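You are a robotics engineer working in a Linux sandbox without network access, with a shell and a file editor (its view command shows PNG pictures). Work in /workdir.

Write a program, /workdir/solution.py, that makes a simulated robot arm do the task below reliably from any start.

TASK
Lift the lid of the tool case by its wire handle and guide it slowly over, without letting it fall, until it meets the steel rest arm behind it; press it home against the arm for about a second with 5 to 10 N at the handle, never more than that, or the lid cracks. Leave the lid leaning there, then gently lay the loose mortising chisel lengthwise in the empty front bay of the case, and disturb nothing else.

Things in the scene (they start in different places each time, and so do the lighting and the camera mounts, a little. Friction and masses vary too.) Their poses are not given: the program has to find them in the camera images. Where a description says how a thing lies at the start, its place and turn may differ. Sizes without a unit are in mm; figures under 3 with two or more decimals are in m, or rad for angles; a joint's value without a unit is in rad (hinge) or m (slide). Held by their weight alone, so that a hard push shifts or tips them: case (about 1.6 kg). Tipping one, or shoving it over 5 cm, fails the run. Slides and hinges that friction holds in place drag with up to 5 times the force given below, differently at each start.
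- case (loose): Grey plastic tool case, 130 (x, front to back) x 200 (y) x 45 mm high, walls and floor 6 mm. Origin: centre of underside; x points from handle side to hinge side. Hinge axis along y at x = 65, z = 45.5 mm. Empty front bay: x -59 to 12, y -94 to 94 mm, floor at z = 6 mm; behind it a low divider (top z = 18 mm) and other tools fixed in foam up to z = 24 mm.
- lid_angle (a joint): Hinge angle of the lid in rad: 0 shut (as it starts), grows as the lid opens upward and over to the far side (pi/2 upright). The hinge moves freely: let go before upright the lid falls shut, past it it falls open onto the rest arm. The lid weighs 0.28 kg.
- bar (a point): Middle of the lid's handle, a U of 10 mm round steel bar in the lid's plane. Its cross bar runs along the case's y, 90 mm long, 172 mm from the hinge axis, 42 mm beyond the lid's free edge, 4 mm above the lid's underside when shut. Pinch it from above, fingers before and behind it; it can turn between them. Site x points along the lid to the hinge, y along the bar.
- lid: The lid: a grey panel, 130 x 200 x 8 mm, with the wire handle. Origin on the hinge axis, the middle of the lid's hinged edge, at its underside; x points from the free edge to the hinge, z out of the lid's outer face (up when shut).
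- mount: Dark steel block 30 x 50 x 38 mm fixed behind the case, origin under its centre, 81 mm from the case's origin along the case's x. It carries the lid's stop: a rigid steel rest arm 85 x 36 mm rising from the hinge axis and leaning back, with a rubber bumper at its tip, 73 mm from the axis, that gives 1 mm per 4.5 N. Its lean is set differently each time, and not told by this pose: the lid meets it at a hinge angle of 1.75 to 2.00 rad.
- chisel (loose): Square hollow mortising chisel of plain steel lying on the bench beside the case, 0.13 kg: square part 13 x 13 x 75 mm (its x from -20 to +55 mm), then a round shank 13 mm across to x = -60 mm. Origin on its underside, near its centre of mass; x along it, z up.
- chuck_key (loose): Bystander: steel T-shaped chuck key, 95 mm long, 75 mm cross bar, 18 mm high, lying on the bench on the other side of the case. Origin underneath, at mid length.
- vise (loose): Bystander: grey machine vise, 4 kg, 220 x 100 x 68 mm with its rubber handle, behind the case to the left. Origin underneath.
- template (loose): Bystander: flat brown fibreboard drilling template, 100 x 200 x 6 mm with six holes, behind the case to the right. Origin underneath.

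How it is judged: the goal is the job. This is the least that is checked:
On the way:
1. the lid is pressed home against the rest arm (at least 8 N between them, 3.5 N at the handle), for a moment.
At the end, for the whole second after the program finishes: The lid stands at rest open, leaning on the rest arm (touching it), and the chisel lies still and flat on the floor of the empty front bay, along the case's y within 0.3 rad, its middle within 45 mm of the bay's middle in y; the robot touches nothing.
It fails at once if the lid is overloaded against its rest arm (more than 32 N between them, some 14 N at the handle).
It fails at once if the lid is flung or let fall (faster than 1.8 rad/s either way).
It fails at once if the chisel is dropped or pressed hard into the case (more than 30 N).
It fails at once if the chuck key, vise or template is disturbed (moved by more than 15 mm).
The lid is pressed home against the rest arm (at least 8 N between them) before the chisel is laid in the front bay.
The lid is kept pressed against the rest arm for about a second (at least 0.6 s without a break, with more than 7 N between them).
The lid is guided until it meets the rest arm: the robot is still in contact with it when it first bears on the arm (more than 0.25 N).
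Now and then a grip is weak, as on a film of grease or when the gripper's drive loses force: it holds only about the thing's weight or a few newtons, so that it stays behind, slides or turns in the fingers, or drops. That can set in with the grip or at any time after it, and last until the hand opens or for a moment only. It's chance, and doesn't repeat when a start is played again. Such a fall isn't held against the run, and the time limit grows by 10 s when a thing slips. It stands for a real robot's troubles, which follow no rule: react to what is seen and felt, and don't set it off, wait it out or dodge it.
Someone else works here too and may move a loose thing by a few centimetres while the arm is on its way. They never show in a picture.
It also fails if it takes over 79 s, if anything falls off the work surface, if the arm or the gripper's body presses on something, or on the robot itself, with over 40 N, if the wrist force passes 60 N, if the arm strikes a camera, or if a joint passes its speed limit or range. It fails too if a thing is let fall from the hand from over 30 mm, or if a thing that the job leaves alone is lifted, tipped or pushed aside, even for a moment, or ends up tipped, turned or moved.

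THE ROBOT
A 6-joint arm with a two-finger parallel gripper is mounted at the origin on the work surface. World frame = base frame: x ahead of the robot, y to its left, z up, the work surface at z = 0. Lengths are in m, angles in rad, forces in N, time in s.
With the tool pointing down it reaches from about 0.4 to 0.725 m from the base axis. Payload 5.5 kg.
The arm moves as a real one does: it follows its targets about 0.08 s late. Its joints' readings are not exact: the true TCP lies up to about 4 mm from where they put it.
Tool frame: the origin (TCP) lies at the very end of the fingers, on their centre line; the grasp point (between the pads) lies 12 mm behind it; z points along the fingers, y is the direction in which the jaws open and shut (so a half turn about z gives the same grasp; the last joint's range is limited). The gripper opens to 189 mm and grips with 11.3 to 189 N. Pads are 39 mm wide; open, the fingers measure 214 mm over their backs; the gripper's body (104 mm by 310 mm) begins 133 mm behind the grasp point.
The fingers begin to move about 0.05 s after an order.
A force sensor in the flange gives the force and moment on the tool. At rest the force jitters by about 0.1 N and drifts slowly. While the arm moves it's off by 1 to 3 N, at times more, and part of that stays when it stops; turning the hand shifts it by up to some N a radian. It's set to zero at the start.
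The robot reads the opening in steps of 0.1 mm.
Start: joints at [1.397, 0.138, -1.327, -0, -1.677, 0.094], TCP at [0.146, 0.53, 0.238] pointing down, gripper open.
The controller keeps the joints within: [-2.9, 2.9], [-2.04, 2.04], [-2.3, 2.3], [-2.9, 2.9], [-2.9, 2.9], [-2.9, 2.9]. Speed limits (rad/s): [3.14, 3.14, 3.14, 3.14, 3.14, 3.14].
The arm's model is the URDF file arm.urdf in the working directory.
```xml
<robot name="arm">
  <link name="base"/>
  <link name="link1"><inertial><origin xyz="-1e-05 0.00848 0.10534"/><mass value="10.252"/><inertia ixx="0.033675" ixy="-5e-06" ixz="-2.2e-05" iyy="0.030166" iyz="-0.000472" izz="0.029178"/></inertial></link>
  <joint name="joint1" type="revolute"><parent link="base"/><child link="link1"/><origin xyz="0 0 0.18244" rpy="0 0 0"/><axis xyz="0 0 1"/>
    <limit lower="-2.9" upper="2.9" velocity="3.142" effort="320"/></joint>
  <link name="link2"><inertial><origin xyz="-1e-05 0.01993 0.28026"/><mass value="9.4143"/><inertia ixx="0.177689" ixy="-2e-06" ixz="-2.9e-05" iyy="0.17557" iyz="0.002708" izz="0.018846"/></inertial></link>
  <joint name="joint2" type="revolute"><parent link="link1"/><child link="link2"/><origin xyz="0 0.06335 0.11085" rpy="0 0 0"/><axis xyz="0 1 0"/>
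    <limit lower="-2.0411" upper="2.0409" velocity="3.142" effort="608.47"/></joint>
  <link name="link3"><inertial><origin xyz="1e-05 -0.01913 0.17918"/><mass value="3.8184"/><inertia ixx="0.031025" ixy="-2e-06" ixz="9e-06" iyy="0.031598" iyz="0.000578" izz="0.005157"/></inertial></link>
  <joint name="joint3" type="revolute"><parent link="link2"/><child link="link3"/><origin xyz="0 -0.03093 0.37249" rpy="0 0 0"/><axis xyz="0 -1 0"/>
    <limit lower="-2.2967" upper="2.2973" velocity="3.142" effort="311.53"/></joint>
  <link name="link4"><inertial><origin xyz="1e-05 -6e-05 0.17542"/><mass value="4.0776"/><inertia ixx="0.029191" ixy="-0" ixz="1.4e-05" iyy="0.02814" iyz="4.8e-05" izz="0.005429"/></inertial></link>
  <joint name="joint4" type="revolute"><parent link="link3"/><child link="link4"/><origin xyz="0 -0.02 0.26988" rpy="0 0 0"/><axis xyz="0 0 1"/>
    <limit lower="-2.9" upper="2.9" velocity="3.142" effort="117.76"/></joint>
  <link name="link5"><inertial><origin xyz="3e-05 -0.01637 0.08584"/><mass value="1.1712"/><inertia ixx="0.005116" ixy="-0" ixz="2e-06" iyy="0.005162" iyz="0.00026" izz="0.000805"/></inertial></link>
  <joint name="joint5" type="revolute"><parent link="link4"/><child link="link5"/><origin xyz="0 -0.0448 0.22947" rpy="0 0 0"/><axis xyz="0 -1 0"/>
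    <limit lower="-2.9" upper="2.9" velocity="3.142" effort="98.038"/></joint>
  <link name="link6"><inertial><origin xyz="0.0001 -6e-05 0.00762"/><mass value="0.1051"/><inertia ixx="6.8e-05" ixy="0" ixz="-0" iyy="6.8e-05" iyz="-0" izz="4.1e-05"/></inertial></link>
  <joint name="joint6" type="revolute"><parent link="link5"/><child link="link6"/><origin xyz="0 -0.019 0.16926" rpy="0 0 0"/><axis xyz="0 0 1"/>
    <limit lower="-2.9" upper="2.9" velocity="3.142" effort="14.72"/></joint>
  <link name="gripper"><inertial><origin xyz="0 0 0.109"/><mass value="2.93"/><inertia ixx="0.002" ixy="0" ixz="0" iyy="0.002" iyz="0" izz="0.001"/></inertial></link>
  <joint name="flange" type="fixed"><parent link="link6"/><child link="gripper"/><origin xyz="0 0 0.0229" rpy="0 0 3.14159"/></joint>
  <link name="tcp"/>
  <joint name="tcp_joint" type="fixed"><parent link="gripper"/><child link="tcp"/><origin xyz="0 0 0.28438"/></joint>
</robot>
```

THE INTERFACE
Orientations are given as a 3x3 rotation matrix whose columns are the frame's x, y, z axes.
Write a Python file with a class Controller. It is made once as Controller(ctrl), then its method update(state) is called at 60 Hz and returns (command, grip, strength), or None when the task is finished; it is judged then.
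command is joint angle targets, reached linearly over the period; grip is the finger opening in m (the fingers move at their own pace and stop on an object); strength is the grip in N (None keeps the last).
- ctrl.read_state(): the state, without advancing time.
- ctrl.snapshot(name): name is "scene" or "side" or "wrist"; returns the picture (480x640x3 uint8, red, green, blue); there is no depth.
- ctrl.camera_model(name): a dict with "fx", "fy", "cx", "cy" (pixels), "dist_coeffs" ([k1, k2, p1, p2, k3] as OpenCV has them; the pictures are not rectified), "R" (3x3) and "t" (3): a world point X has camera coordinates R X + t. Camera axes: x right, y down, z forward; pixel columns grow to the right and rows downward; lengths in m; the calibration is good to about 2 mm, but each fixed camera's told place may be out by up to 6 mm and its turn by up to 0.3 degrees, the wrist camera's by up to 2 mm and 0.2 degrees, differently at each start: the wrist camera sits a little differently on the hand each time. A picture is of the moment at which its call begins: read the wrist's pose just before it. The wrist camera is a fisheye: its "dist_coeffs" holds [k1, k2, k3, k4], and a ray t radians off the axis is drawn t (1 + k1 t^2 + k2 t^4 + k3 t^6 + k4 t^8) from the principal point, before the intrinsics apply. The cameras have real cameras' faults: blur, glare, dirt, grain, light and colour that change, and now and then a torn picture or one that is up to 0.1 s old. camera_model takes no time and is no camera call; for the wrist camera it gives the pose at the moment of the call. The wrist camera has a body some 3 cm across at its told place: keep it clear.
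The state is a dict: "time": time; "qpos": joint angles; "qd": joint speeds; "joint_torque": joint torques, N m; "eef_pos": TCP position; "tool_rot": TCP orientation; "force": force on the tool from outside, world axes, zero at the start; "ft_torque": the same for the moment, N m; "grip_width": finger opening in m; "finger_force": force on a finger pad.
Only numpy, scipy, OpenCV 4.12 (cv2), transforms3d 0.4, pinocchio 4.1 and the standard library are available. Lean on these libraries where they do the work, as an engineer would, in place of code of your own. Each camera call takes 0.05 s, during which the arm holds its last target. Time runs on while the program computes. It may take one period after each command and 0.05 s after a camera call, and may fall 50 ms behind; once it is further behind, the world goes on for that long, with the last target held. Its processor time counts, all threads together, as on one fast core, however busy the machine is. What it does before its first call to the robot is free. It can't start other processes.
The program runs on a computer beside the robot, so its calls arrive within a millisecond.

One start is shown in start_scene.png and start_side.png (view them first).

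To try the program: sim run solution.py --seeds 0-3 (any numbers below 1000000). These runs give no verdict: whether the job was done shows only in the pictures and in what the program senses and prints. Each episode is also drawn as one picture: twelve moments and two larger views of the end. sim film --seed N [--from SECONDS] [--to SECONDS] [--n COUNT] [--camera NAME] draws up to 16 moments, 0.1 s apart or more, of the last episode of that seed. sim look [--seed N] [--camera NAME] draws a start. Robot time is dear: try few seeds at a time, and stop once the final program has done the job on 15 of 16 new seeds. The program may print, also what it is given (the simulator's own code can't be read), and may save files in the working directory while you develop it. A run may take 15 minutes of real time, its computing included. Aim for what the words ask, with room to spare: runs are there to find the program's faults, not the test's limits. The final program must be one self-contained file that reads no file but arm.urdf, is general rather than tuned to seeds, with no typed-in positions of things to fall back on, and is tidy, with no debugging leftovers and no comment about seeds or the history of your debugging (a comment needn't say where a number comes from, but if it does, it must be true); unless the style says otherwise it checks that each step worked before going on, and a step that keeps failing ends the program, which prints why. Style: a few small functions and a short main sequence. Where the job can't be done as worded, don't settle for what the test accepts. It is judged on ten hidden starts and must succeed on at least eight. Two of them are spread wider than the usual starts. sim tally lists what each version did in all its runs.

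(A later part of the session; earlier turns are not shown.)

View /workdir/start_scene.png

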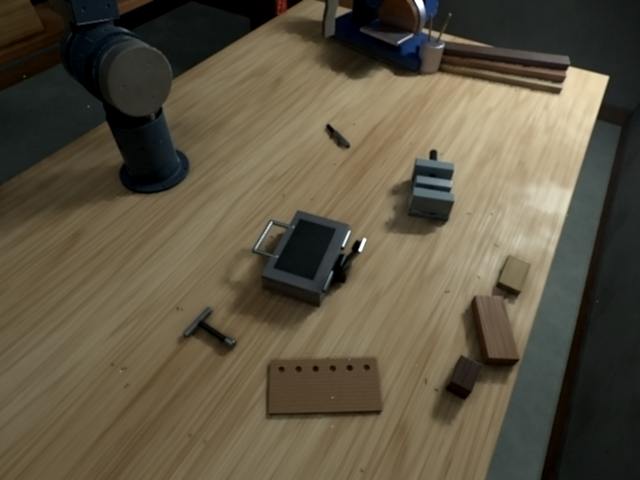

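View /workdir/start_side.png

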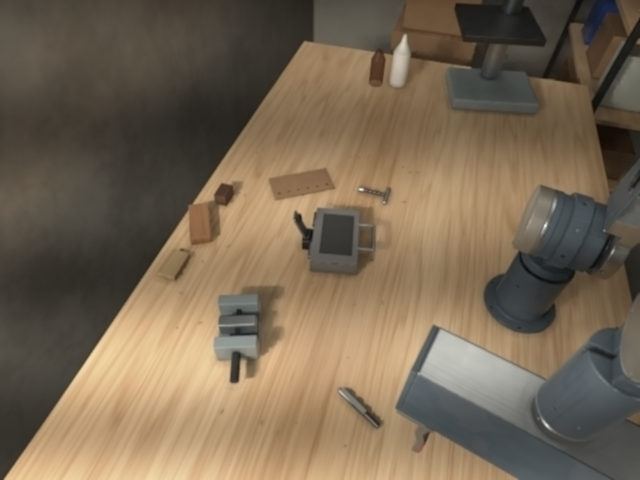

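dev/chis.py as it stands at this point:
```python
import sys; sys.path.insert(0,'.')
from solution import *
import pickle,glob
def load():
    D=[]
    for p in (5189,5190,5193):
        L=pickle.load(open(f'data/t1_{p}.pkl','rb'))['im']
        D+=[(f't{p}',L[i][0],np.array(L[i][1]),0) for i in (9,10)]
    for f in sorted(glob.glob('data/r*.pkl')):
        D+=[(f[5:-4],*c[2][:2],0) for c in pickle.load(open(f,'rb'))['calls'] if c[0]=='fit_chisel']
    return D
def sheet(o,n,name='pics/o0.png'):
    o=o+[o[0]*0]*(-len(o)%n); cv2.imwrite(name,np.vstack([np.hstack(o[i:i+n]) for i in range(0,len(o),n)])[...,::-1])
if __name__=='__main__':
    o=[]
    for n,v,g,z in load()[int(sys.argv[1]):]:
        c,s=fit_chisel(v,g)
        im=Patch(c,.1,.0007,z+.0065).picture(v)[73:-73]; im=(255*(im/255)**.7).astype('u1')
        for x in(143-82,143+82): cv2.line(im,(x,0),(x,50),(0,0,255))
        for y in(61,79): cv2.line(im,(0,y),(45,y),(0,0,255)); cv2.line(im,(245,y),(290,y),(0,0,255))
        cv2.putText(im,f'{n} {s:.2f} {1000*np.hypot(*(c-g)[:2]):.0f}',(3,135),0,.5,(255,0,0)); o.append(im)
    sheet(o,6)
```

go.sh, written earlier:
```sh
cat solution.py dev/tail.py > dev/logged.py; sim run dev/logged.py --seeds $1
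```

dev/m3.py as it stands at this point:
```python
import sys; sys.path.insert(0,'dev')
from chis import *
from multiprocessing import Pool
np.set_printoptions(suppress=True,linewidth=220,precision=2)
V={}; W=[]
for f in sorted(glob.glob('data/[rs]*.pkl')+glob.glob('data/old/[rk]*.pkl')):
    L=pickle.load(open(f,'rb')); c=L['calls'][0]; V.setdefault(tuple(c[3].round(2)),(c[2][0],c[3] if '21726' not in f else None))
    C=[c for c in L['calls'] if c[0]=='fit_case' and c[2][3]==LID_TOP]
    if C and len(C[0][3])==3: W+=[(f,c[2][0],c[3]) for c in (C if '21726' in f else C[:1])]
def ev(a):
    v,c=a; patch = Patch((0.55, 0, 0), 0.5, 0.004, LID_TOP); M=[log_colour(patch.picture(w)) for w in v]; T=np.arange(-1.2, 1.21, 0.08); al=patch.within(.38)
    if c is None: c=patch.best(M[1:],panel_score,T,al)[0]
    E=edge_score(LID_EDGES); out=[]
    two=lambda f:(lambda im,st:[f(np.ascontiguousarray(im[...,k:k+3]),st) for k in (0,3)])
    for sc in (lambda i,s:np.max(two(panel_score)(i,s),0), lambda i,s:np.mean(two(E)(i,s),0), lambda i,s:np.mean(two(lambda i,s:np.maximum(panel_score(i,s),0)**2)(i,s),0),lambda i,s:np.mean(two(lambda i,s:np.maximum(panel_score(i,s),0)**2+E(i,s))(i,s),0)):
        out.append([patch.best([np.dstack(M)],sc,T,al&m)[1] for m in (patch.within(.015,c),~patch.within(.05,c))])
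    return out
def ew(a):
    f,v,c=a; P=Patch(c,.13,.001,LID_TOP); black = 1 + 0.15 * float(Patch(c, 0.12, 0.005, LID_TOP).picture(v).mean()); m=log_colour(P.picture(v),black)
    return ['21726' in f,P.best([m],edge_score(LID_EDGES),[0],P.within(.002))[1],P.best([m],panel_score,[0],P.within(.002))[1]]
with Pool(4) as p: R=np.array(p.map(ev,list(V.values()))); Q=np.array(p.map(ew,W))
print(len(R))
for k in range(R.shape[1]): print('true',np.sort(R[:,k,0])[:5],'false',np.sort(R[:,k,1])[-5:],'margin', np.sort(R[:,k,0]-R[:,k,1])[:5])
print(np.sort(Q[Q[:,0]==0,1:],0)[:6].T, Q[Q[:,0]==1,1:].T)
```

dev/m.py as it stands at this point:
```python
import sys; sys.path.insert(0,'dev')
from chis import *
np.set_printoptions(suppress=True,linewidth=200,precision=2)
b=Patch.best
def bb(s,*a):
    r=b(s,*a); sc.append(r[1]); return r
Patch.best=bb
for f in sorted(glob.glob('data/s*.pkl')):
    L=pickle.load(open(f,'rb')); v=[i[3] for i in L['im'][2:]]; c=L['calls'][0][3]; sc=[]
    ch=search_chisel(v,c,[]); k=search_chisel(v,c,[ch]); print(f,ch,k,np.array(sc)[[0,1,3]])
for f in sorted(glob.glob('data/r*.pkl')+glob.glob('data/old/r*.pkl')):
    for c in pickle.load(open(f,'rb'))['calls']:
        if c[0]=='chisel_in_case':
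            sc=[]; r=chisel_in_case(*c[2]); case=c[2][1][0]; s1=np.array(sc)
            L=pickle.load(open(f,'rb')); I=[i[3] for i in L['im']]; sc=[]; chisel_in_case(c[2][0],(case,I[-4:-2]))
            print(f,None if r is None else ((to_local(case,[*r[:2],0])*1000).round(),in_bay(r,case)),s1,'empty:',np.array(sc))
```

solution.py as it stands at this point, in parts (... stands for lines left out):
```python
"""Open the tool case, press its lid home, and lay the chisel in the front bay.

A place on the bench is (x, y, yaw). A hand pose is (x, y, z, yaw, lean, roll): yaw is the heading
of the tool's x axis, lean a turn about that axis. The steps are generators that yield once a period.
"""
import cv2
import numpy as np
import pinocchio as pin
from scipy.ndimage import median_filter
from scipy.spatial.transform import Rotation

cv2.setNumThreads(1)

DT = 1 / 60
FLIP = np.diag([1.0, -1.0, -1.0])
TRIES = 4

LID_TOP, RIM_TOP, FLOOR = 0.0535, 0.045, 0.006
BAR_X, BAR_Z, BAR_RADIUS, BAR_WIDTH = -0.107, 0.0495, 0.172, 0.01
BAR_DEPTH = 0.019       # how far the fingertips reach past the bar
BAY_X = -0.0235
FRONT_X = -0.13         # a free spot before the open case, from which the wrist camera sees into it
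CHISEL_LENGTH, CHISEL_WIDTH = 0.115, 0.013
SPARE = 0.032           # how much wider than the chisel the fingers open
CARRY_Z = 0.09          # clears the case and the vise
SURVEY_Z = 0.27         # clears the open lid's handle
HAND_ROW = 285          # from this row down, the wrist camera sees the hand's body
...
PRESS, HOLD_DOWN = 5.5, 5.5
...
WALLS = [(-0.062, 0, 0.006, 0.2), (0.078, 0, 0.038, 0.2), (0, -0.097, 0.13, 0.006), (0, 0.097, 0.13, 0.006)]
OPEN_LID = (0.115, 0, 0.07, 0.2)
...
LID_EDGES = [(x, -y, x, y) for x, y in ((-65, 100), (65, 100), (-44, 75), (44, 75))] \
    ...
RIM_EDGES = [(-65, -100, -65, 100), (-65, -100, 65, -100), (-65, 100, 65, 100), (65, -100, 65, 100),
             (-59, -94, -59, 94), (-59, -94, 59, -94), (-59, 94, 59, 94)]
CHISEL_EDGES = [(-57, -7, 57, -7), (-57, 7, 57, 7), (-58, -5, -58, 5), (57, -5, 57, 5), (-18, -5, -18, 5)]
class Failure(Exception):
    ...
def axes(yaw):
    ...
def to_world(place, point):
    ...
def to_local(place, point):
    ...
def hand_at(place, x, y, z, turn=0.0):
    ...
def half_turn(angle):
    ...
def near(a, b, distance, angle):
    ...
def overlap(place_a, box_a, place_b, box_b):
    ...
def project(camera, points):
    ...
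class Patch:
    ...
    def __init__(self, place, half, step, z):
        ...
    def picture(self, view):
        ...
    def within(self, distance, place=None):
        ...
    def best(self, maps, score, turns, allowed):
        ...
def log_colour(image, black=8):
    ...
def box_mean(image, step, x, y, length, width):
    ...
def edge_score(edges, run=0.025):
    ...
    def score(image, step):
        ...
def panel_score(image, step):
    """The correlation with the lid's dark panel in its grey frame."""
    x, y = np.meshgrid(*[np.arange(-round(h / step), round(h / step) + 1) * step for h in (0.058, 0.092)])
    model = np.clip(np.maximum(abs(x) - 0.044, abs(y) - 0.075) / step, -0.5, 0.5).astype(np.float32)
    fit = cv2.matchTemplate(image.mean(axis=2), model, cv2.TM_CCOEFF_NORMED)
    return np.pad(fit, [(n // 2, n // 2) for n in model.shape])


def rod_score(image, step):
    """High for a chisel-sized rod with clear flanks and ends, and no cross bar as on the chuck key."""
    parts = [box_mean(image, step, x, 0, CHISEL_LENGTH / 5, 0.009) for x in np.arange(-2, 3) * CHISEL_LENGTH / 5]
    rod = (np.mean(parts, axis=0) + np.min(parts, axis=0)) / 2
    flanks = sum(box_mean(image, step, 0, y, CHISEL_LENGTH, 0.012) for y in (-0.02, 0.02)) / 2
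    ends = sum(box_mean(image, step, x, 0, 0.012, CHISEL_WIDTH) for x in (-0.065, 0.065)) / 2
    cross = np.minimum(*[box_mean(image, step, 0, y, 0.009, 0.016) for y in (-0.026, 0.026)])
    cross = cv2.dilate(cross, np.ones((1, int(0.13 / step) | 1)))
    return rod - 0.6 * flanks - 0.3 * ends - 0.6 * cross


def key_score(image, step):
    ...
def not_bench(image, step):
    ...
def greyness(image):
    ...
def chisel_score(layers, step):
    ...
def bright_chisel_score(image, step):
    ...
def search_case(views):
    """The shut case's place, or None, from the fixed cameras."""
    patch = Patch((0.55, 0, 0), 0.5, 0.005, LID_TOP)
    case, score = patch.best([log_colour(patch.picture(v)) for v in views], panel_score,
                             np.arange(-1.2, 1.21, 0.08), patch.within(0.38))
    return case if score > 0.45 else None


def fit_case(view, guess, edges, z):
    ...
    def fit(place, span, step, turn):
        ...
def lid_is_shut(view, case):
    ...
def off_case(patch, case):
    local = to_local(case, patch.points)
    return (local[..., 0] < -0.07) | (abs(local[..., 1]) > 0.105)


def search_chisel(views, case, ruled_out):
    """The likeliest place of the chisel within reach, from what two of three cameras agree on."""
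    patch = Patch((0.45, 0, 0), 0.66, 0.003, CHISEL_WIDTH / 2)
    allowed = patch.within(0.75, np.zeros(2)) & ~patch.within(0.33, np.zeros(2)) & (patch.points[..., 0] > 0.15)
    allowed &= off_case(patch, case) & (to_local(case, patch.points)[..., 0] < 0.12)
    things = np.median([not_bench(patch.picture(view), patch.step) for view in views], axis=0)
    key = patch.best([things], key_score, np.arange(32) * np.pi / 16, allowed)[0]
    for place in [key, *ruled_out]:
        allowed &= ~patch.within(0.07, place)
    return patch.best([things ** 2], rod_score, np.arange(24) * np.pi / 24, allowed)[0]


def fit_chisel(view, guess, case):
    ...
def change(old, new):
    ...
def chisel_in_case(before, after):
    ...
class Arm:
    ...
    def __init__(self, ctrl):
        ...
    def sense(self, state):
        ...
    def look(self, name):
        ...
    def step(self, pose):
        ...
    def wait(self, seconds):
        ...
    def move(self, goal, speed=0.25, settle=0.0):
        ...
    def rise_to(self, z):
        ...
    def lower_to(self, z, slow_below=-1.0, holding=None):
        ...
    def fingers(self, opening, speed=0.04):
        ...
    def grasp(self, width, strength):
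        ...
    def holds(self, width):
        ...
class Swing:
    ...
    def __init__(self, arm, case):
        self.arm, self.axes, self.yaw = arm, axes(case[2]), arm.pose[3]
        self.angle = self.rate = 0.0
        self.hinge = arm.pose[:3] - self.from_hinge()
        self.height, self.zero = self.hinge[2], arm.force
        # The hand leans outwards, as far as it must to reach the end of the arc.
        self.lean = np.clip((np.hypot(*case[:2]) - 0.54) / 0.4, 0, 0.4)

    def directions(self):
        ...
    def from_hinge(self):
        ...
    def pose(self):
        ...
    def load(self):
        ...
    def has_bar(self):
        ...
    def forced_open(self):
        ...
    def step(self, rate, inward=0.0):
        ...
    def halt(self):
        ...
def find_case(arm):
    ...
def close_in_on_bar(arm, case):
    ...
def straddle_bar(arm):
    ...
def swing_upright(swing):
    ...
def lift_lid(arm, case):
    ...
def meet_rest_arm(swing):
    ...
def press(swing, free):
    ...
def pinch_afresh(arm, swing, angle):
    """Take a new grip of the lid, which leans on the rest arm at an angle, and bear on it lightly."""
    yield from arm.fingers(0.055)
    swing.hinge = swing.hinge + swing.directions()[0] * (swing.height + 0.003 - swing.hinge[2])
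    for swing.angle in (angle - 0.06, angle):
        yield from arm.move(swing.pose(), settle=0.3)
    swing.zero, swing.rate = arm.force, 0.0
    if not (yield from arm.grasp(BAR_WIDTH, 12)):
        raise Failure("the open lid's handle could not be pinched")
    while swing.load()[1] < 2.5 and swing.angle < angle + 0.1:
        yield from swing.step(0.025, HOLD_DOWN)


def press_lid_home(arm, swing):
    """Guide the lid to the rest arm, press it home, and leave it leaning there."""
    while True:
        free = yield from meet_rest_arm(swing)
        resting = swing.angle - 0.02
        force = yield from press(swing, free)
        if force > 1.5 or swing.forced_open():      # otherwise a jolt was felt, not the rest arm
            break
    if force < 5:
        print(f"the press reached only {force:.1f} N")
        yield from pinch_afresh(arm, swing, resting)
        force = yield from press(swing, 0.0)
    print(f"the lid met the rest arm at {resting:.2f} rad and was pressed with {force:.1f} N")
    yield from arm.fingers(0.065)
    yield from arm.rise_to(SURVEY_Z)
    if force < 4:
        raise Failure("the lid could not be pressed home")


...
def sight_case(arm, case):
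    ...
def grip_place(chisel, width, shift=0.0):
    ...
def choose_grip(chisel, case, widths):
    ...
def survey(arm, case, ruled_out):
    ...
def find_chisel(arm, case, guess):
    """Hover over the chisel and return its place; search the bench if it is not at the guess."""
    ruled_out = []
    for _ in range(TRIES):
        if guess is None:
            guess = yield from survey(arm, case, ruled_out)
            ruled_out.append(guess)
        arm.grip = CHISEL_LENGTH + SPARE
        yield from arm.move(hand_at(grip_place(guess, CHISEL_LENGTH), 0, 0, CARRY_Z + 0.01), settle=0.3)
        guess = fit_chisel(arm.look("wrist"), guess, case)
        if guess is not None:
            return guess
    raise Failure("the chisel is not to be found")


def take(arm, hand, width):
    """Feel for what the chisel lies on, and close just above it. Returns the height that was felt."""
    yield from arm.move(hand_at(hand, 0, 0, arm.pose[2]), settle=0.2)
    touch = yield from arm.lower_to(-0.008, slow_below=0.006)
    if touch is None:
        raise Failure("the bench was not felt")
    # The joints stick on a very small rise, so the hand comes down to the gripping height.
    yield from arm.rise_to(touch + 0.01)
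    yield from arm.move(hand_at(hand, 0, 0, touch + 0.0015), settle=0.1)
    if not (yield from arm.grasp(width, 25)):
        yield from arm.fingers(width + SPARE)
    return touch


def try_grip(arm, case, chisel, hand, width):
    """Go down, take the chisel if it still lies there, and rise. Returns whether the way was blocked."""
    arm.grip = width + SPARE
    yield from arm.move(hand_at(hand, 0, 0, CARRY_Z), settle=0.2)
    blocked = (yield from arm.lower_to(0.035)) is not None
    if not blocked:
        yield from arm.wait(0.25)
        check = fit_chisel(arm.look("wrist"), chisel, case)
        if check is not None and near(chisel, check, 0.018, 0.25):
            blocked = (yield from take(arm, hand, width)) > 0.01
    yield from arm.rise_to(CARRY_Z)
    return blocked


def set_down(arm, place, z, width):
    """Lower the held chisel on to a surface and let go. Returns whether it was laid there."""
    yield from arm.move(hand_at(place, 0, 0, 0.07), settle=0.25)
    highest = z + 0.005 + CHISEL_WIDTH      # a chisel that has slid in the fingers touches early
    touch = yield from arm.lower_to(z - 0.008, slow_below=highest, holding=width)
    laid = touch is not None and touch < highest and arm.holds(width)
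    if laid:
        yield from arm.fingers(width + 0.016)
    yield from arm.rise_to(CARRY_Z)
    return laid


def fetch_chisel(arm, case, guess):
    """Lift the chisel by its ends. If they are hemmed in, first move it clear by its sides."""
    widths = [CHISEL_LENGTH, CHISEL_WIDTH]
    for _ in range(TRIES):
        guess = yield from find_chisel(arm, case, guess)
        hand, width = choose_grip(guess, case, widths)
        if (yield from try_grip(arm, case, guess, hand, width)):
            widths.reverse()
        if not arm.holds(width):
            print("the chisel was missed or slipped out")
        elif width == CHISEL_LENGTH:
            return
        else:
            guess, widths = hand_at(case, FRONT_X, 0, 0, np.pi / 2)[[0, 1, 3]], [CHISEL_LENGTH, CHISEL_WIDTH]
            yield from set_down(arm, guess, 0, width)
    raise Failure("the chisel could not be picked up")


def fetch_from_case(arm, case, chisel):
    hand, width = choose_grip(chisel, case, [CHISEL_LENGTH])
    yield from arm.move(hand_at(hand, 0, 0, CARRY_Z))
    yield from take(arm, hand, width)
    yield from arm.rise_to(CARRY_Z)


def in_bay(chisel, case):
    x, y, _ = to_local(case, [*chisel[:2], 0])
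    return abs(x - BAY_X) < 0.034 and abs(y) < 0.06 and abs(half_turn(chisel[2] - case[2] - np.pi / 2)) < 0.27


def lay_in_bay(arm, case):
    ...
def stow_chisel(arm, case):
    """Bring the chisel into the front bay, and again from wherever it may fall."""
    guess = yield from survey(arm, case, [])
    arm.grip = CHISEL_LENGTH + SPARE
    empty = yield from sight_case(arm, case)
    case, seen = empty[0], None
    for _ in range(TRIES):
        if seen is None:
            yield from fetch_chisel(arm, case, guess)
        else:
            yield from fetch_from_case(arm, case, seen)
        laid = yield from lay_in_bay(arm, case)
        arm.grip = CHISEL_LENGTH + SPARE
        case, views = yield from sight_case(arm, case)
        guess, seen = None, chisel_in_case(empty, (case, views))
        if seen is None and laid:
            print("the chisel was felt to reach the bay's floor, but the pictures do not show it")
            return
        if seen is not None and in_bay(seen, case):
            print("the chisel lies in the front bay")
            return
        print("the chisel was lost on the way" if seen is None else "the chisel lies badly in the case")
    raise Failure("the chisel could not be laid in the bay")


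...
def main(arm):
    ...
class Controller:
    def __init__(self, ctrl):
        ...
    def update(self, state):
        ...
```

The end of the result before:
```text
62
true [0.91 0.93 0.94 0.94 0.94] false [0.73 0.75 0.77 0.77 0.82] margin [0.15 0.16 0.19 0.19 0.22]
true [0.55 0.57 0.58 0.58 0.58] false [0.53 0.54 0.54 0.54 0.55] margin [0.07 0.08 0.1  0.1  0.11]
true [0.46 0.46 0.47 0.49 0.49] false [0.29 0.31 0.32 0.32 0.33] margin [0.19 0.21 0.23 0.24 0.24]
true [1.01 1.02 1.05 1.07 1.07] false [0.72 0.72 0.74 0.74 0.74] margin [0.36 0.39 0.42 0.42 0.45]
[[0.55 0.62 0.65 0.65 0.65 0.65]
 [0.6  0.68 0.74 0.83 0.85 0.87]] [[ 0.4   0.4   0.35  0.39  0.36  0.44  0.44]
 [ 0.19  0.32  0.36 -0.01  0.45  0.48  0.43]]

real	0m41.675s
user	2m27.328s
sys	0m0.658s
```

```bash
cd /workdir; python3 - <<'E'
s=open('solution.py').read()
def rep(a,b):
    global s
    assert s.count(a)==1,a
    s=s.replace(a,b)
rep("def rod_score(",'''def lid_score(image, step):
    """The lid's edges, and its dark panel unless glare has made that bright."""
    return edge_score(LID_EDGES)(image, step) + np.maximum(panel_score(image, step), 0) ** 2


def rod_score(''')
rep("0.5, 0.005, LID_TOP","0.5, 0.004, LID_TOP")
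rep("for v in views], panel_score,","for v in views], lid_score,")
rep("score > 0.45 else","score > 0.8 else")
open('solution.py','w').write(s)
E
sh dev/go.sh 303-303 | grep -v -e drawn -e printed; mv data/r*.pkl data/old; sh dev/go.sh 400-415 | grep -v -e drawn -e printed | tee data/final.log
```

```text
seed 303: ran (46.08 s, 3.09 s of it while the program computed)
  peaks (forces smoothed over 0.04 s; joint_speed as a share of its limit): {'wrist_N': 14.37, 'joint_speed': 0.59}
    [19.8] the lid met the rest arm at 1.93 rad and was pressed with 5.4 N
    [44.4] the chisel lies in the front bay
    [44.4] data/r373.pkl
1 run
seed 400: ran (52.64 s, 4.44 s of it while the program computed)
  peaks (forces smoothed over 0.04 s; joint_speed as a share of its limit): {'wrist_N': 10.1, 'joint_speed': 0.6}
    [20.2] the lid met the rest arm at 2.02 rad and was pressed with 5.4 N
    [50.9] the chisel lies in the front bay
    [50.9] data/r1642.pkl
seed 401: ran (47.03 s, 2.72 s of it while the program computed)
  peaks (forces smoothed over 0.04 s; joint_speed as a share of its limit): {'wrist_N': 10.06, 'joint_speed': 0.52}; upsets: ['case was moved 19 mm at 2.8 s']
    [19.8] the lid met the rest arm at 1.93 rad and was pressed with 5.5 N
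    [45.2] the chisel lies in the front bay
    [45.2] data/r1641.pkl
seed 402: ran (45.03 s, 2.37 s of it while the program computed)
  peaks (forces smoothed over 0.04 s; joint_speed as a share of its limit): {'wrist_N': 15.04, 'joint_speed': 0.58}; upsets: ['case was moved 20 mm at 2.1 s']
    [19.3] the lid met the rest arm at 1.89 rad and was pressed with 5.2 N
    [43.4] the chisel lies in the front bay
    [43.4] data/r1644.pkl
seed 403: ran (44.83 s, 2.58 s of it while the program computed)
  peaks (forces smoothed over 0.04 s; joint_speed as a share of its limit): {'wrist_N': 9.72, 'joint_speed': 0.55}; upsets: ['case was moved 28 mm at 2.4 s']
    [19.4] the lid met the rest arm at 1.88 rad and was pressed with 5.1 N
    [43.1] the chisel lies in the front bay
    [43.1] data/r1645.pkl
seed 404: ran (45.68 s, 3.51 s of it while the program computed)
  peaks (forces smoothed over 0.04 s; joint_speed as a share of its limit): {'wrist_N': 8.35, 'joint_speed': 0.52}; upsets: ['case was moved 27 mm at 2.8 s']
    [20.6] the lid met the rest arm at 1.99 rad and was pressed with 5.4 N
    [32.2] the chisel was missed or slipped out
    [36.2] the chisel was missed or slipped out
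    [40.3] the chisel was missed or slipped out
    [44.3] the chisel was missed or slipped out
    [44.3] giving up: the chisel could not be picked up
    [44.3] data/r4756.pkl
seed 405: ran (69.2 s, 3.63 s of it while the program computed)
  peaks (forces smoothed over 0.04 s; joint_speed as a share of its limit): {'wrist_N': 13.04, 'joint_speed': 0.54}
    [18.7] the lid met the rest arm at 1.85 rad and was pressed with 5.2 N
    [33.8] the chisel was missed or slipped out
    [67.3] the chisel lies in the front bay
    [67.3] data/r5073.pkl
seed 406: ran (63.86 s, 3.52 s of it while the program computed)
  peaks (forces smoothed over 0.04 s; joint_speed as a share of its limit): {'wrist_N': 14.5, 'joint_speed': 0.56}
    [18.2] the lid met the rest arm at 1.80 rad and was pressed with 5.4 N
    [31.1] the chisel was missed or slipped out
    [38.0] the chisel was missed or slipped out
    [44.9] the chisel was missed or slipped out
    [62.5] giving up: the chisel could not be picked up
    [62.5] data/r5155.pkl
seed 407: ran (54.07 s, 4.8 s of it while the program computed)
  peaks (forces smoothed over 0.04 s; joint_speed as a share of its limit): {'wrist_N': 9.28, 'joint_speed': 0.54}
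    [20.1] the lid met the rest arm at 1.96 rad and was pressed with 5.4 N
    [52.2] the chisel lies in the front bay
    [52.2] data/r5797.pkl
seed 408: ran (46.08 s, 2.91 s of it while the program computed)
  peaks (forces smoothed over 0.04 s; joint_speed as a share of its limit): {'wrist_N': 33.22, 'joint_speed': 0.57}; upsets: ['case was moved 26 mm at 2.2 s']
    [19.8] the lid met the rest arm at 1.95 rad and was pressed with 5.3 N
    [44.3] the chisel lies in the front bay
    [44.3] data/r8070.pkl
seed 409: ran (47.51 s, 2.74 s of it while the program computed)
  peaks (forces smoothed over 0.04 s; joint_speed as a share of its limit): {'wrist_N': 11.26, 'joint_speed': 0.52}
    [20.0] the lid met the rest arm at 1.95 rad and was pressed with 5.4 N
    [45.7] the chisel lies in the front bay
    [45.7] data/r9128.pkl
seed 410: ran (45.93 s, 2.62 s of it while the program computed)
  peaks (forces smoothed over 0.04 s; joint_speed as a share of its limit): {'wrist_N': 10.42, 'joint_speed': 0.6}
    [20.3] the lid met the rest arm at 2.01 rad and was pressed with 5.4 N
    [44.1] the chisel lies in the front bay
    [44.1] data/r9160.pkl
seed 411: ran (45.73 s, 2.66 s of it while the program computed)
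  peaks (forces smoothed over 0.04 s; joint_speed as a share of its limit): {'wrist_N': 9.92, 'joint_speed': 0.54}; upsets: ['case was moved 29 mm at 2.6 s']
    [18.7] the lid met the rest arm at 1.87 rad and was pressed with 5.4 N
    [43.9] the chisel lies in the front bay
    [43.9] data/r10042.pkl
seed 412: ran (45.93 s, 2.75 s of it while the program computed)
  peaks (forces smoothed over 0.04 s; joint_speed as a share of its limit): {'wrist_N': 9.19, 'joint_speed': 0.57}
    [19.8] the lid met the rest arm at 1.94 rad and was pressed with 5.4 N
    [44.1] the chisel lies in the front bay
    [44.1] data/r10573.pkl
seed 413: ran (43.84 s, 2.51 s of it while the program computed)
  peaks (forces smoothed over 0.04 s; joint_speed as a share of its limit): {'wrist_N': 10.82, 'joint_speed': 0.58}; upsets: ['case was moved 29 mm at 2.5 s']
    [18.2] the lid met the rest arm at 1.84 rad and was pressed with 5.4 N
    [42.1] the chisel lies in the front bay
    [42.1] data/r12335.pkl
seed 414: ran (46.43 s, 2.98 s of it while the program computed)
  peaks (forces smoothed over 0.04 s; joint_speed as a share of its limit): {'wrist_N': 12.44, 'joint_speed': 0.56}
    [20.6] the lid met the rest arm at 1.99 rad and was pressed with 5.3 N
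    [44.6] the chisel lies in the front bay
    [44.6] data/r12419.pkl
seed 415: ran (44.88 s, 2.68 s of it while the program computed)
  peaks (forces smoothed over 0.04 s; joint_speed as a share of its limit): {'wrist_N': 8.72, 'joint_speed': 0.54}
    [19.2] the lid met the rest arm at 1.88 rad and was pressed with 5.4 N
    [43.1] the chisel lies in the front bay
    [43.1] data/r13091.pkl
16 run
```

```bash
cd /workdir; python3 - <<'E'
import sys; sys.path.insert(0,'dev')
from chis import *
np.set_printoptions(suppress=True,linewidth=200,precision=3)
o=[]
for p in (4756,5155,5073,1642,5797):
    L=pickle.load(open(f'data/r{p}.pkl','rb'))
    for c in L['calls']:
        if 'chisel' in c[0]: print(p,c[0],c[1],c[3])
    S=[c for c in L['calls'] if c[0]=='search_chisel'][0]; F=[c for c in L['calls'] if c[0]=='fit_chisel']
    P=Patch((.45,0,0),.6,.0025,.0065); M=np.dstack([not_bench(P.picture(v),.0025) for v in S[2][0]]); im=(M*255).astype('u1')
    cv2.circle(im,((S[3][:2]-[.45,0])/.0025+240).astype(int),25,(255,255,0)); row=[im[:480,80:400],P.picture(S[2][0][0])[:480,80:400]]
    for c in F[:2]: row.append(np.pad(c[2][0][1],((0,195),(0,0),(0,0))))
    o.append(np.hstack(row))
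sheet(o[:3],1); sheet(o[3:],1,'pics/o1.png')
T=np.array(pickle.load(open('data/r8070.pkl','rb'))['st']); i=np.linalg.norm(T[:,1:4],axis=1).argmax(); print(T[i-12:i+15:3][:,[0,1,2,3,4,5,6,9,13,14]])
E
```

View /workdir/pics/o0.png

View /workdir/pics/o1.png

```text
4756 search_chisel 24.775 [0.516 0.162 1.571]
4756 fit_chisel 28.725 [ 0.522  0.166 -1.503]
4756 fit_chisel 31.4167 [ 0.525  0.127 -4.576]
4756 fit_chisel 32.7833 [ 0.522  0.166 -1.503]
4756 fit_chisel 35.4583 [ 0.525  0.127 -4.584]
4756 fit_chisel 36.8333 [ 0.522  0.166 -1.503]
4756 fit_chisel 39.5417 [ 0.525  0.127 -4.576]
4756 fit_chisel 40.9083 [ 0.521  0.166 -1.518]
4756 fit_chisel 43.575 [ 0.524  0.127 -4.591]
5155 search_chisel 22.2167 [0.603 0.222 1.44 ]
5155 fit_chisel 26.2167 [0.603 0.231 1.455]
5155 fit_chisel 30.3583 [0.596 0.168 1.478]
5155 fit_chisel 33.15 [0.603 0.231 1.455]
5155 fit_chisel 37.2583 [0.596 0.168 1.463]
5155 fit_chisel 40.05 [0.603 0.231 1.455]
5155 fit_chisel 44.1917 [ 0.599  0.196 -1.732]
5155 fit_chisel 46.9667 [0.604 0.23  1.47 ]
5155 fit_chisel 51.0917 [0.603 0.233 1.425]
5073 search_chisel 22.7667 [0.573 0.381 2.094]
5073 fit_chisel 27.0083 [ 0.585  0.38  -0.934]
5073 fit_chisel 29.6833 [ 0.584  0.381 -0.979]
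5073 fit_chisel 34.3917 [ 0.576  0.383 -1.017]
5073 fit_chisel 38.45 [ 0.571  0.381 -1.1  ]
5073 fit_chisel 52.1167 [ 0.5   0.01 -1.37]
5073 fit_chisel 54.8 [ 0.5   0.01 -1.37]
5073 chisel_in_case 67.3167 [0.604 0.03  4.928]
1642 search_chisel 24.3583 [0.492 0.096 1.571]
1642 fit_chisel 27.375 None
1642 search_chisel 28.8417 [0.492 0.096 1.571]
1642 fit_chisel 31.0583 None
1642 search_chisel 32.5917 [0.492 0.3   0.785]
1642 fit_chisel 34.9917 [0.493 0.304 0.8  ]
1642 fit_chisel 37.7583 [0.493 0.304 0.8  ]
1642 chisel_in_case 50.85 [0.54  0.114 1.491]
5797 search_chisel 24.1917 [ 0.537 -0.054  1.571]
5797 fit_chisel 27.5167 None
5797 search_chisel 29.0667 [ 0.537 -0.057  1.571]
5797 fit_chisel 31.3333 None
5797 search_chisel 32.875 [0.513 0.339 1.309]
5797 fit_chisel 35.8083 [ 0.515  0.339 -1.803]
5797 fit_chisel 38.5417 [ 0.515  0.339 -1.803]
5797 chisel_in_case 52.225 [ 0.584 -0.063  4.738]
[[21.05  11.717 -4.785 29.992  0.804 -0.004  0.181  0.178  0.056 15.889]
 [21.1   11.663 -4.563 30.382  0.804 -0.004  0.181  0.178  0.058 16.243]
 [21.15  12.058 -4.295 29.962  0.804 -0.004  0.181  0.178  0.06  16.056]
 [21.2   11.086 -3.693 28.924  0.804 -0.004  0.181  0.178  0.062 15.32 ]
 [21.25  11.158 -3.451 32.282  0.804 -0.004  0.181  0.179  0.064 17.119]
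 [21.3    8.422 -4.469 22.261  0.805 -0.004  0.182  0.181  0.064 12.394]
 [21.35   5.416 -1.465  6.741  0.804 -0.004  0.182  0.185  0.065  4.588]
 [21.4   -1.067 -1.496 -2.911  0.803 -0.004  0.184  0.192  0.065  0.   ]
 [21.45  -1.542 -0.221 -3.864  0.801 -0.004  0.188  0.201  0.065  0.   ]]
```

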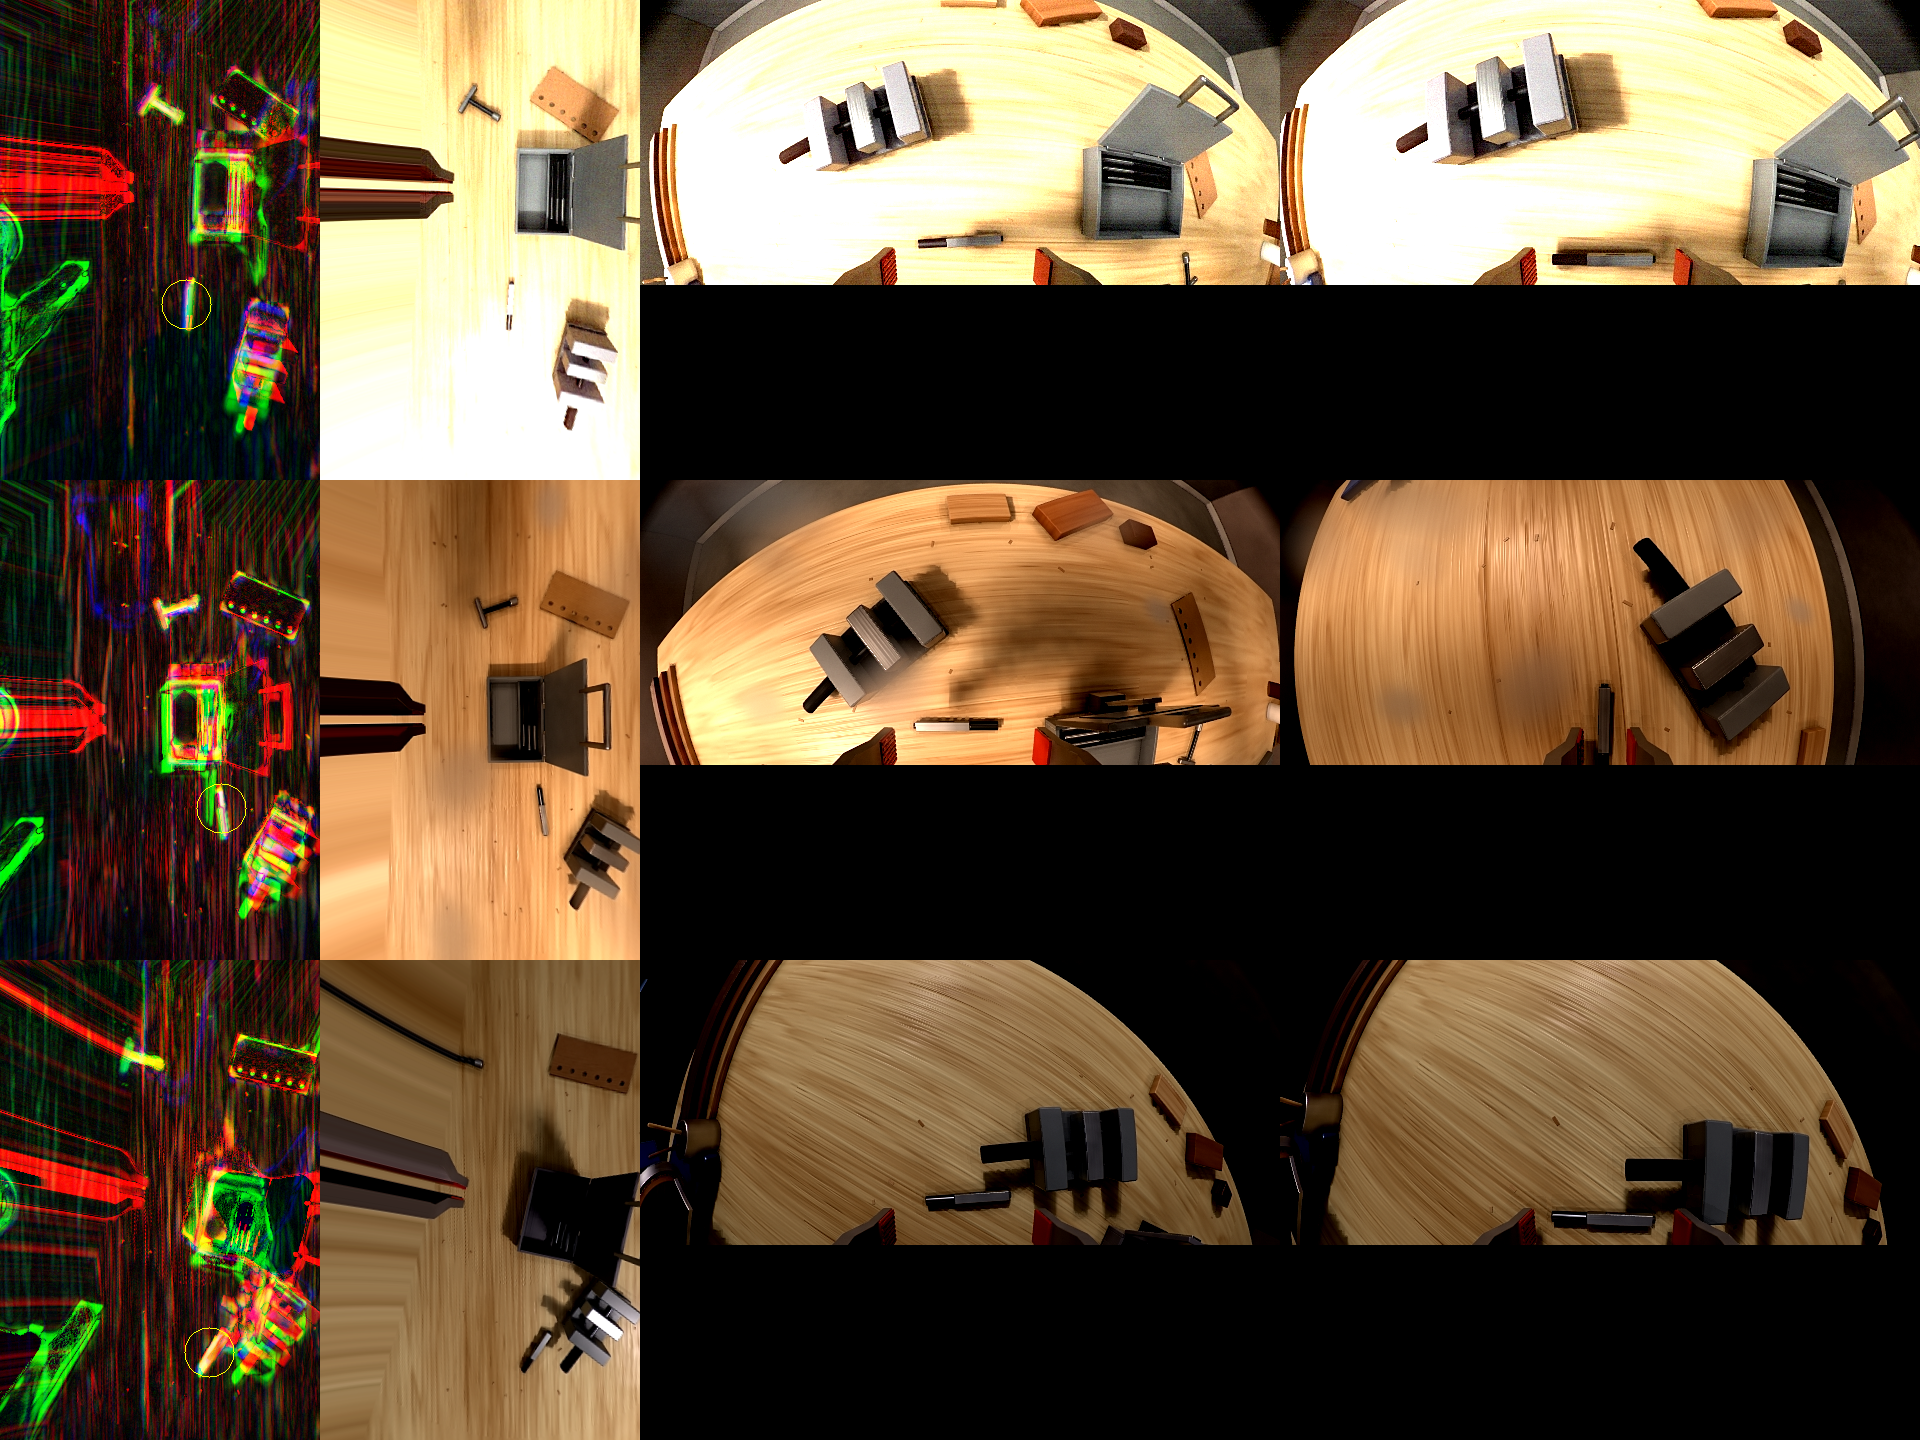

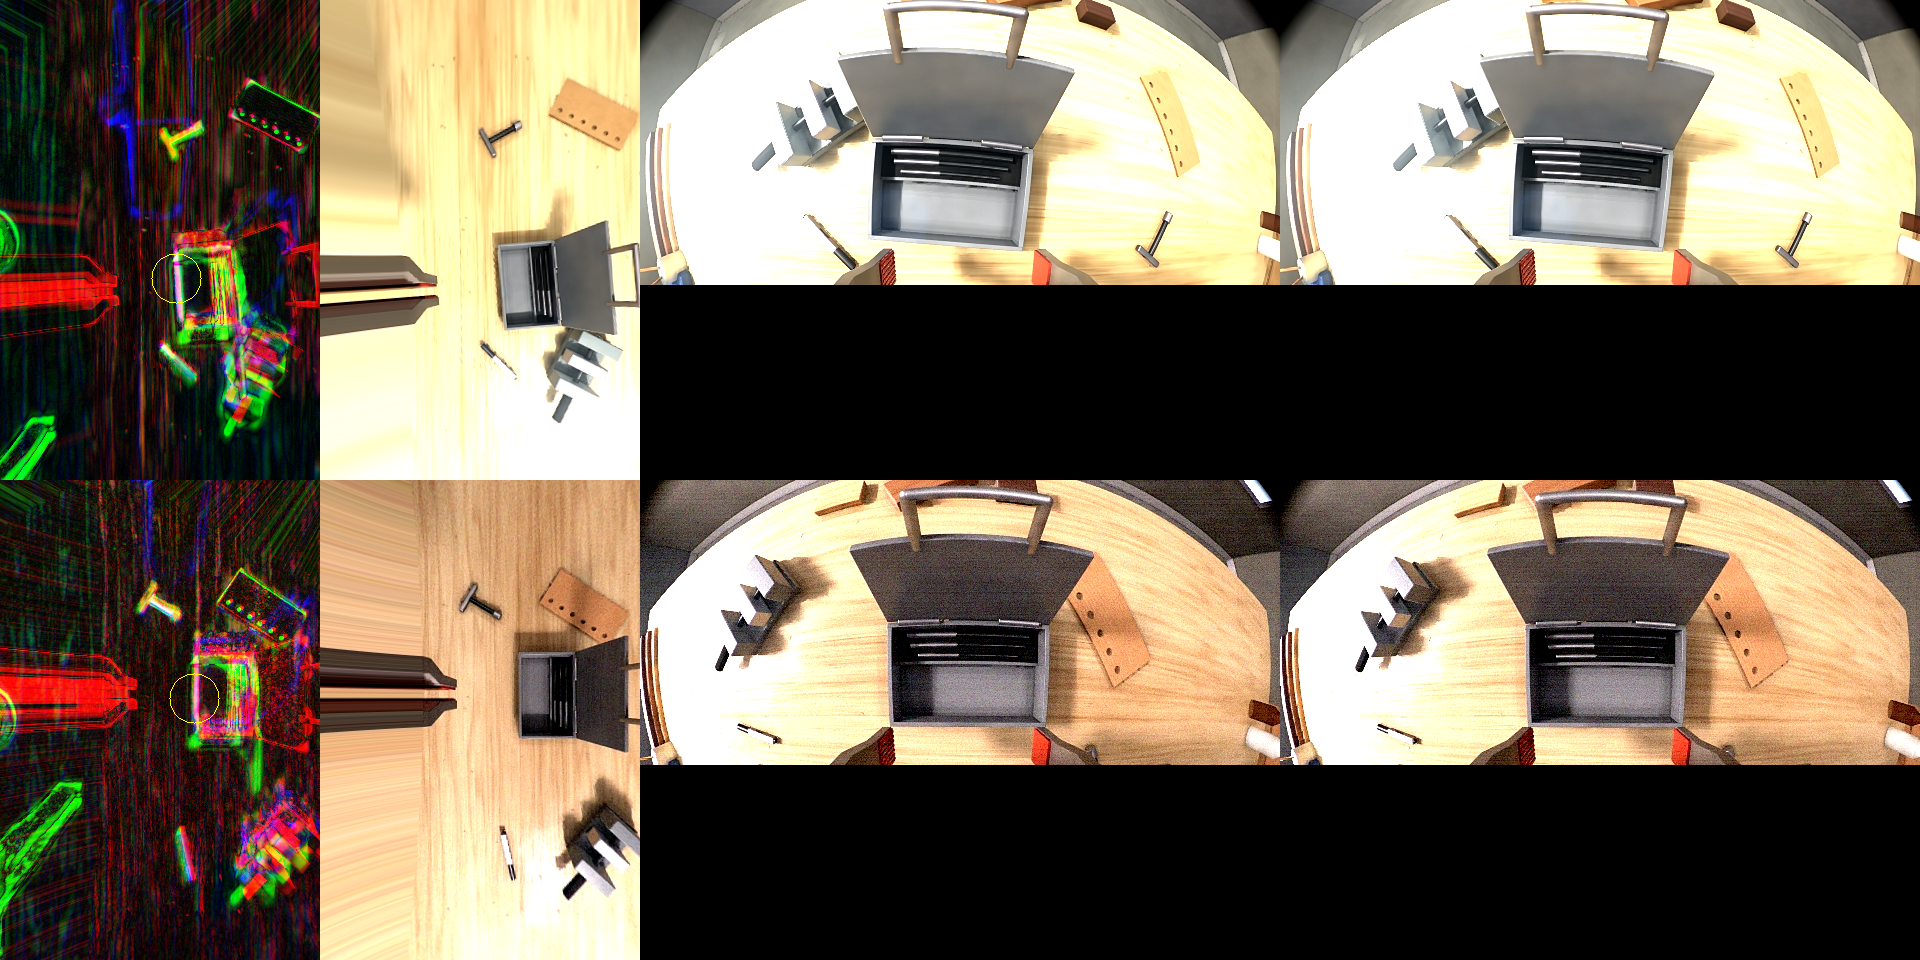

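```bash
cd /workdir; python3 - <<'E'
s=open('solution.py').read()
def rep(a,b):
    global s
    assert s.count(a)==1,a
    s=s.replace(a,b)
def between(a,b,new):
    global s
    i=s.index(a); j=s.index(b,i); s=s[:i]+new+s[j:]
rep('import cv2\n','from itertools import zip_longest\n\nimport cv2\n')
rep("BAR_DEPTH = 0.019","BAR_DEPTH = 0.017")
rep("(np.hypot(*case[:2]) - 0.54) / 0.4","(np.hypot(*case[:2]) - 0.555) / 0.45")
rep("    yield from arm.fingers(0.055)\n","    yield from arm.fingers(0.03)\n")
rep("(angle - 0.06, angle)","(angle - 0.03, angle)")
rep("    yield from arm.fingers(0.065)\n    yield from arm.rise_to(SURVEY_Z)\n","    yield from leave_bar(arm)\n")
rep("def press_lid_home",'''def leave_bar(arm):
    """Draw the fingers back as they open: opened wide on the spot, one would meet the lid's edge."""
    yield from arm.fingers(0.024)
    away = arm.pose - [*(0.04 * arm.state["tool_rot"][:, 2]), 0, 0, 0]
    for _ in zip_longest(arm.fingers(0.05, speed=0.03), arm.move(away, speed=0.035)):
        yield
    yield from arm.rise_to(SURVEY_Z)


def press_lid_home''')
rep('''    things = np.median([not_bench(patch.picture(view), patch.step) for view in views], axis=0)
''','''    things = np.median([not_bench(patch.picture(view), patch.step) for view in views], axis=0)
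    things *= off_case(patch, case)
''')
rep("(local[..., 0] < -0.07) | (abs(local[..., 1]) > 0.105)","(local[..., 0] < -0.074) | (abs(local[..., 1]) > 0.109)")
rep('''            guess = yield from survey(arm, case, ruled_out)
            ruled_out.append(guess)
''','''            guess = yield from survey(arm, case, ruled_out)
        ruled_out.append(guess)
''')
between("def try_grip","def set_down","")
between("def take(","def set_down",'''def take(arm, hand, width):
    """Feel for what the chisel lies on, close just above it, and rise. Returns the height that was felt."""
    arm.grip = width + SPARE
    yield from arm.move(hand_at(hand, 0, 0, CARRY_Z), settle=0.3)
    touch = yield from arm.lower_to(-0.008, slow_below=0.006)
    if touch is None:
        raise Failure("the bench was not felt")
    if touch < 0.03:
        # The joints stick on a very small rise, so the hand comes down to the gripping height.
        yield from arm.rise_to(touch + 0.01)
        yield from arm.move(hand_at(hand, 0, 0, touch + 0.0015), settle=0.1)
        if not (yield from arm.grasp(width, 25)):
            yield from arm.fingers(width + SPARE)
    yield from arm.rise_to(CARRY_Z)
    return touch


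''')
rep('''        if (yield from try_grip(arm, case, guess, hand, width)):
''','''        if (yield from take(arm, hand, width)) > 0.01:      # something is in the fingers' way
''')
between("def fetch_from_case","def in_bay","")
rep("yield from fetch_from_case(arm, case, seen)","yield from take(arm, *choose_grip(seen, case, [CHISEL_LENGTH]))")
open('solution.py','w').write(s)
import pickle,numpy as np
np.set_printoptions(suppress=True,linewidth=200,precision=3)
T=np.array(pickle.load(open('data/r5073.pkl','rb'))['st']); print(T[(T[:,0]>30)&(T[:,0]<34)][::12][:,[0,1,2,3,6,9,13,14]])
E
cat > dev/m4.py <<'E'
import sys; sys.path.insert(0,'dev')
from chis import *
import solution as S
from multiprocessing import Pool
np.set_printoptions(suppress=True,linewidth=220,precision=2)
D=[]
for f in sorted(glob.glob('data/r*.pkl')+glob.glob('data/old/r*.pkl')):
    C=[c for c in pickle.load(open(f,'rb'))['calls'] if c[0]=='fit_chisel' and c[3] is not None]
    if not C or '20965' in f: continue
    t=C[0][3] if len(C[0][3])==3 else C[0][3][0]
    if len(C[0][3])==2 and C[0][3][1]<.8: 
        if len(C)<2: continue
        t=None
    for c in C[:1 if any(k in f for k in('5155','21725','15991')) else 2]: D.append((f,(c[2][0][0],c[2][0][1][:285]),np.array(c[2][1]),t))
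g0=S.greyness
def g1(im):
    return g0(im)*np.clip((255-im.min(2).astype('f4'))/40,0,1)
def g2(im):
    w=np.clip((255-im.max(2).astype('f4'))/15,0,1); return g0(im)*w+(1-w)*np.clip(1-(im[...,0].astype('f4')-im[...,2])/25,0,1)*.3
far=np.array([5.,5,0]); b=Patch.best; sc=[]
def bb(s,*a):
    r=b(s,*a); sc.append(r[1]); return r
Patch.best=bb
def ev(d):
    f,v,g,t=d; out=[]
    for G in (g0,g1,g2):
        S.greyness=G; r=fit_chisel(v,g,far); s=sc[-1]
        if r is None: r=g
        if t is None: t=r
        P=Patch(t,.14,.002,.01); im=P.picture(v); M=[np.dstack([log_colour(im),G(im)])]; T=np.add.outer([0,np.pi],np.arange(-2,3)*.05).ravel()
        out.append([1000*np.hypot(*(r-t)[:2]),s,b(P,M,chisel_score,T,P.within(.006))[1]-b(P,M,chisel_score,T,P.within(.06)&~P.within(.016))[1]])
    return out
with Pool(4) as p: R=np.array(p.map(ev,D))
print(len(R))
for k in range(3): print('err',np.sort(R[:,k,0])[-5:],'score',np.sort(R[:,k,1])[:8],'margin',np.sort(R[:,k,2])[:10])
for i in np.argsort(R[:,:,2].min(1))[:8]: print(D[i][0],R[i].T.ravel())
E
OMP_NUM_THREADS=1 python3 dev/m4.py
```

```text
[[30.008  1.23   0.197 -0.081  0.035  0.035  0.147  0.   ]
 [30.208  0.959 -0.197  0.21   0.035  0.035  0.147  0.   ]
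 [30.408  1.312  0.07  -0.191  0.035  0.035  0.147  0.   ]
 [30.608  1.205 -0.131  0.714  0.034  0.031  0.147  0.   ]
 [30.808  1.442  0.536 -0.437  0.026  0.023  0.147  0.   ]
 [31.008  1.245 -0.04   0.071  0.018  0.015  0.147  0.   ]
 [31.208 -1.986  3.274  5.575  0.011  0.009  0.147  2.645]
 [31.408  1.41   3.8    5.1    0.01   0.017  0.147  2.109]
 [31.608  1.342  0.604 -0.227  0.014  0.02   0.147  0.   ]
 [31.808  1.39  -0.313 -1.446  0.015  0.012  0.147  0.   ]
 [32.008  0.985  0.209 -0.008  0.015  0.012  0.147  0.   ]
 [32.208  1.075  0.171 -0.106  0.015  0.012  0.141  0.   ]
 [32.408  1.415  0.119 -0.218  0.013  0.012  0.133  0.   ]
 [32.608  1.768 -0.227 -0.033  0.012  0.012  0.125  0.   ]
 [32.808  0.884  0.62   0.111  0.012  0.012  0.117  0.255]
 [33.008  1.365 -0.43   0.751  0.012  0.012  0.114 25.003]
 [33.208  1.551 -0.457  1.095  0.012  0.012  0.114 25.004]
 [33.408 -1.395  0.081 -5.842  0.016  0.036  0.107  0.   ]
 [33.608  2.1   -0.235 -0.186  0.058  0.078  0.095  0.   ]
 [33.808  1.197  0.082  1.811  0.085  0.09   0.095  0.   ]]
133
err [ 1.41  2.    2.24  4.   39.  ] score [0.83 0.83 0.85 0.85 0.86 0.87 0.93 0.98] margin [-0.2  -0.01  0.05  0.1   0.11  0.15  0.16  0.18  0.19  0.2 ]
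err [ 2.24  2.24  3.    4.   39.  ] score [0.75 0.84 0.85 0.85 0.86 0.86 0.93 0.94] margin [-0.18 -0.01  0.05  0.1   0.13  0.14  0.15  0.16  0.19  0.19]
err [1.41 1.41 2.   2.24 4.  ] score [0.87 0.93 0.98 1.01 1.02 1.03 1.03 1.05] margin [-0.01  0.06  0.1   0.13  0.16  0.21  0.21  0.21  0.22  0.23]
data/r4756.pkl [39.   39.    1.    0.85  0.85  1.1  -0.2  -0.18  0.1 ]
data/old/r11917.pkl [ 0.    0.    0.    1.03  1.03  1.03 -0.01 -0.01 -0.01]
data/r12419.pkl [1.   1.   1.   0.85 0.85 0.87 0.05 0.05 0.06]
data/old/r26484.pkl [0.   0.   1.   0.86 0.86 1.1  0.1  0.1  0.21]
data/r4756.pkl [0.   0.   0.   0.83 0.86 1.02 0.11 0.14 0.21]
data/r1642.pkl [0.   1.   1.   0.83 0.75 1.01 0.25 0.13 0.37]
data/r8070.pkl [0.   0.   0.   1.07 1.07 1.07 0.15 0.15 0.13]
data/r8070.pkl [1.41 1.41 1.41 1.11 1.11 1.11 0.16 0.16 0.16]
```

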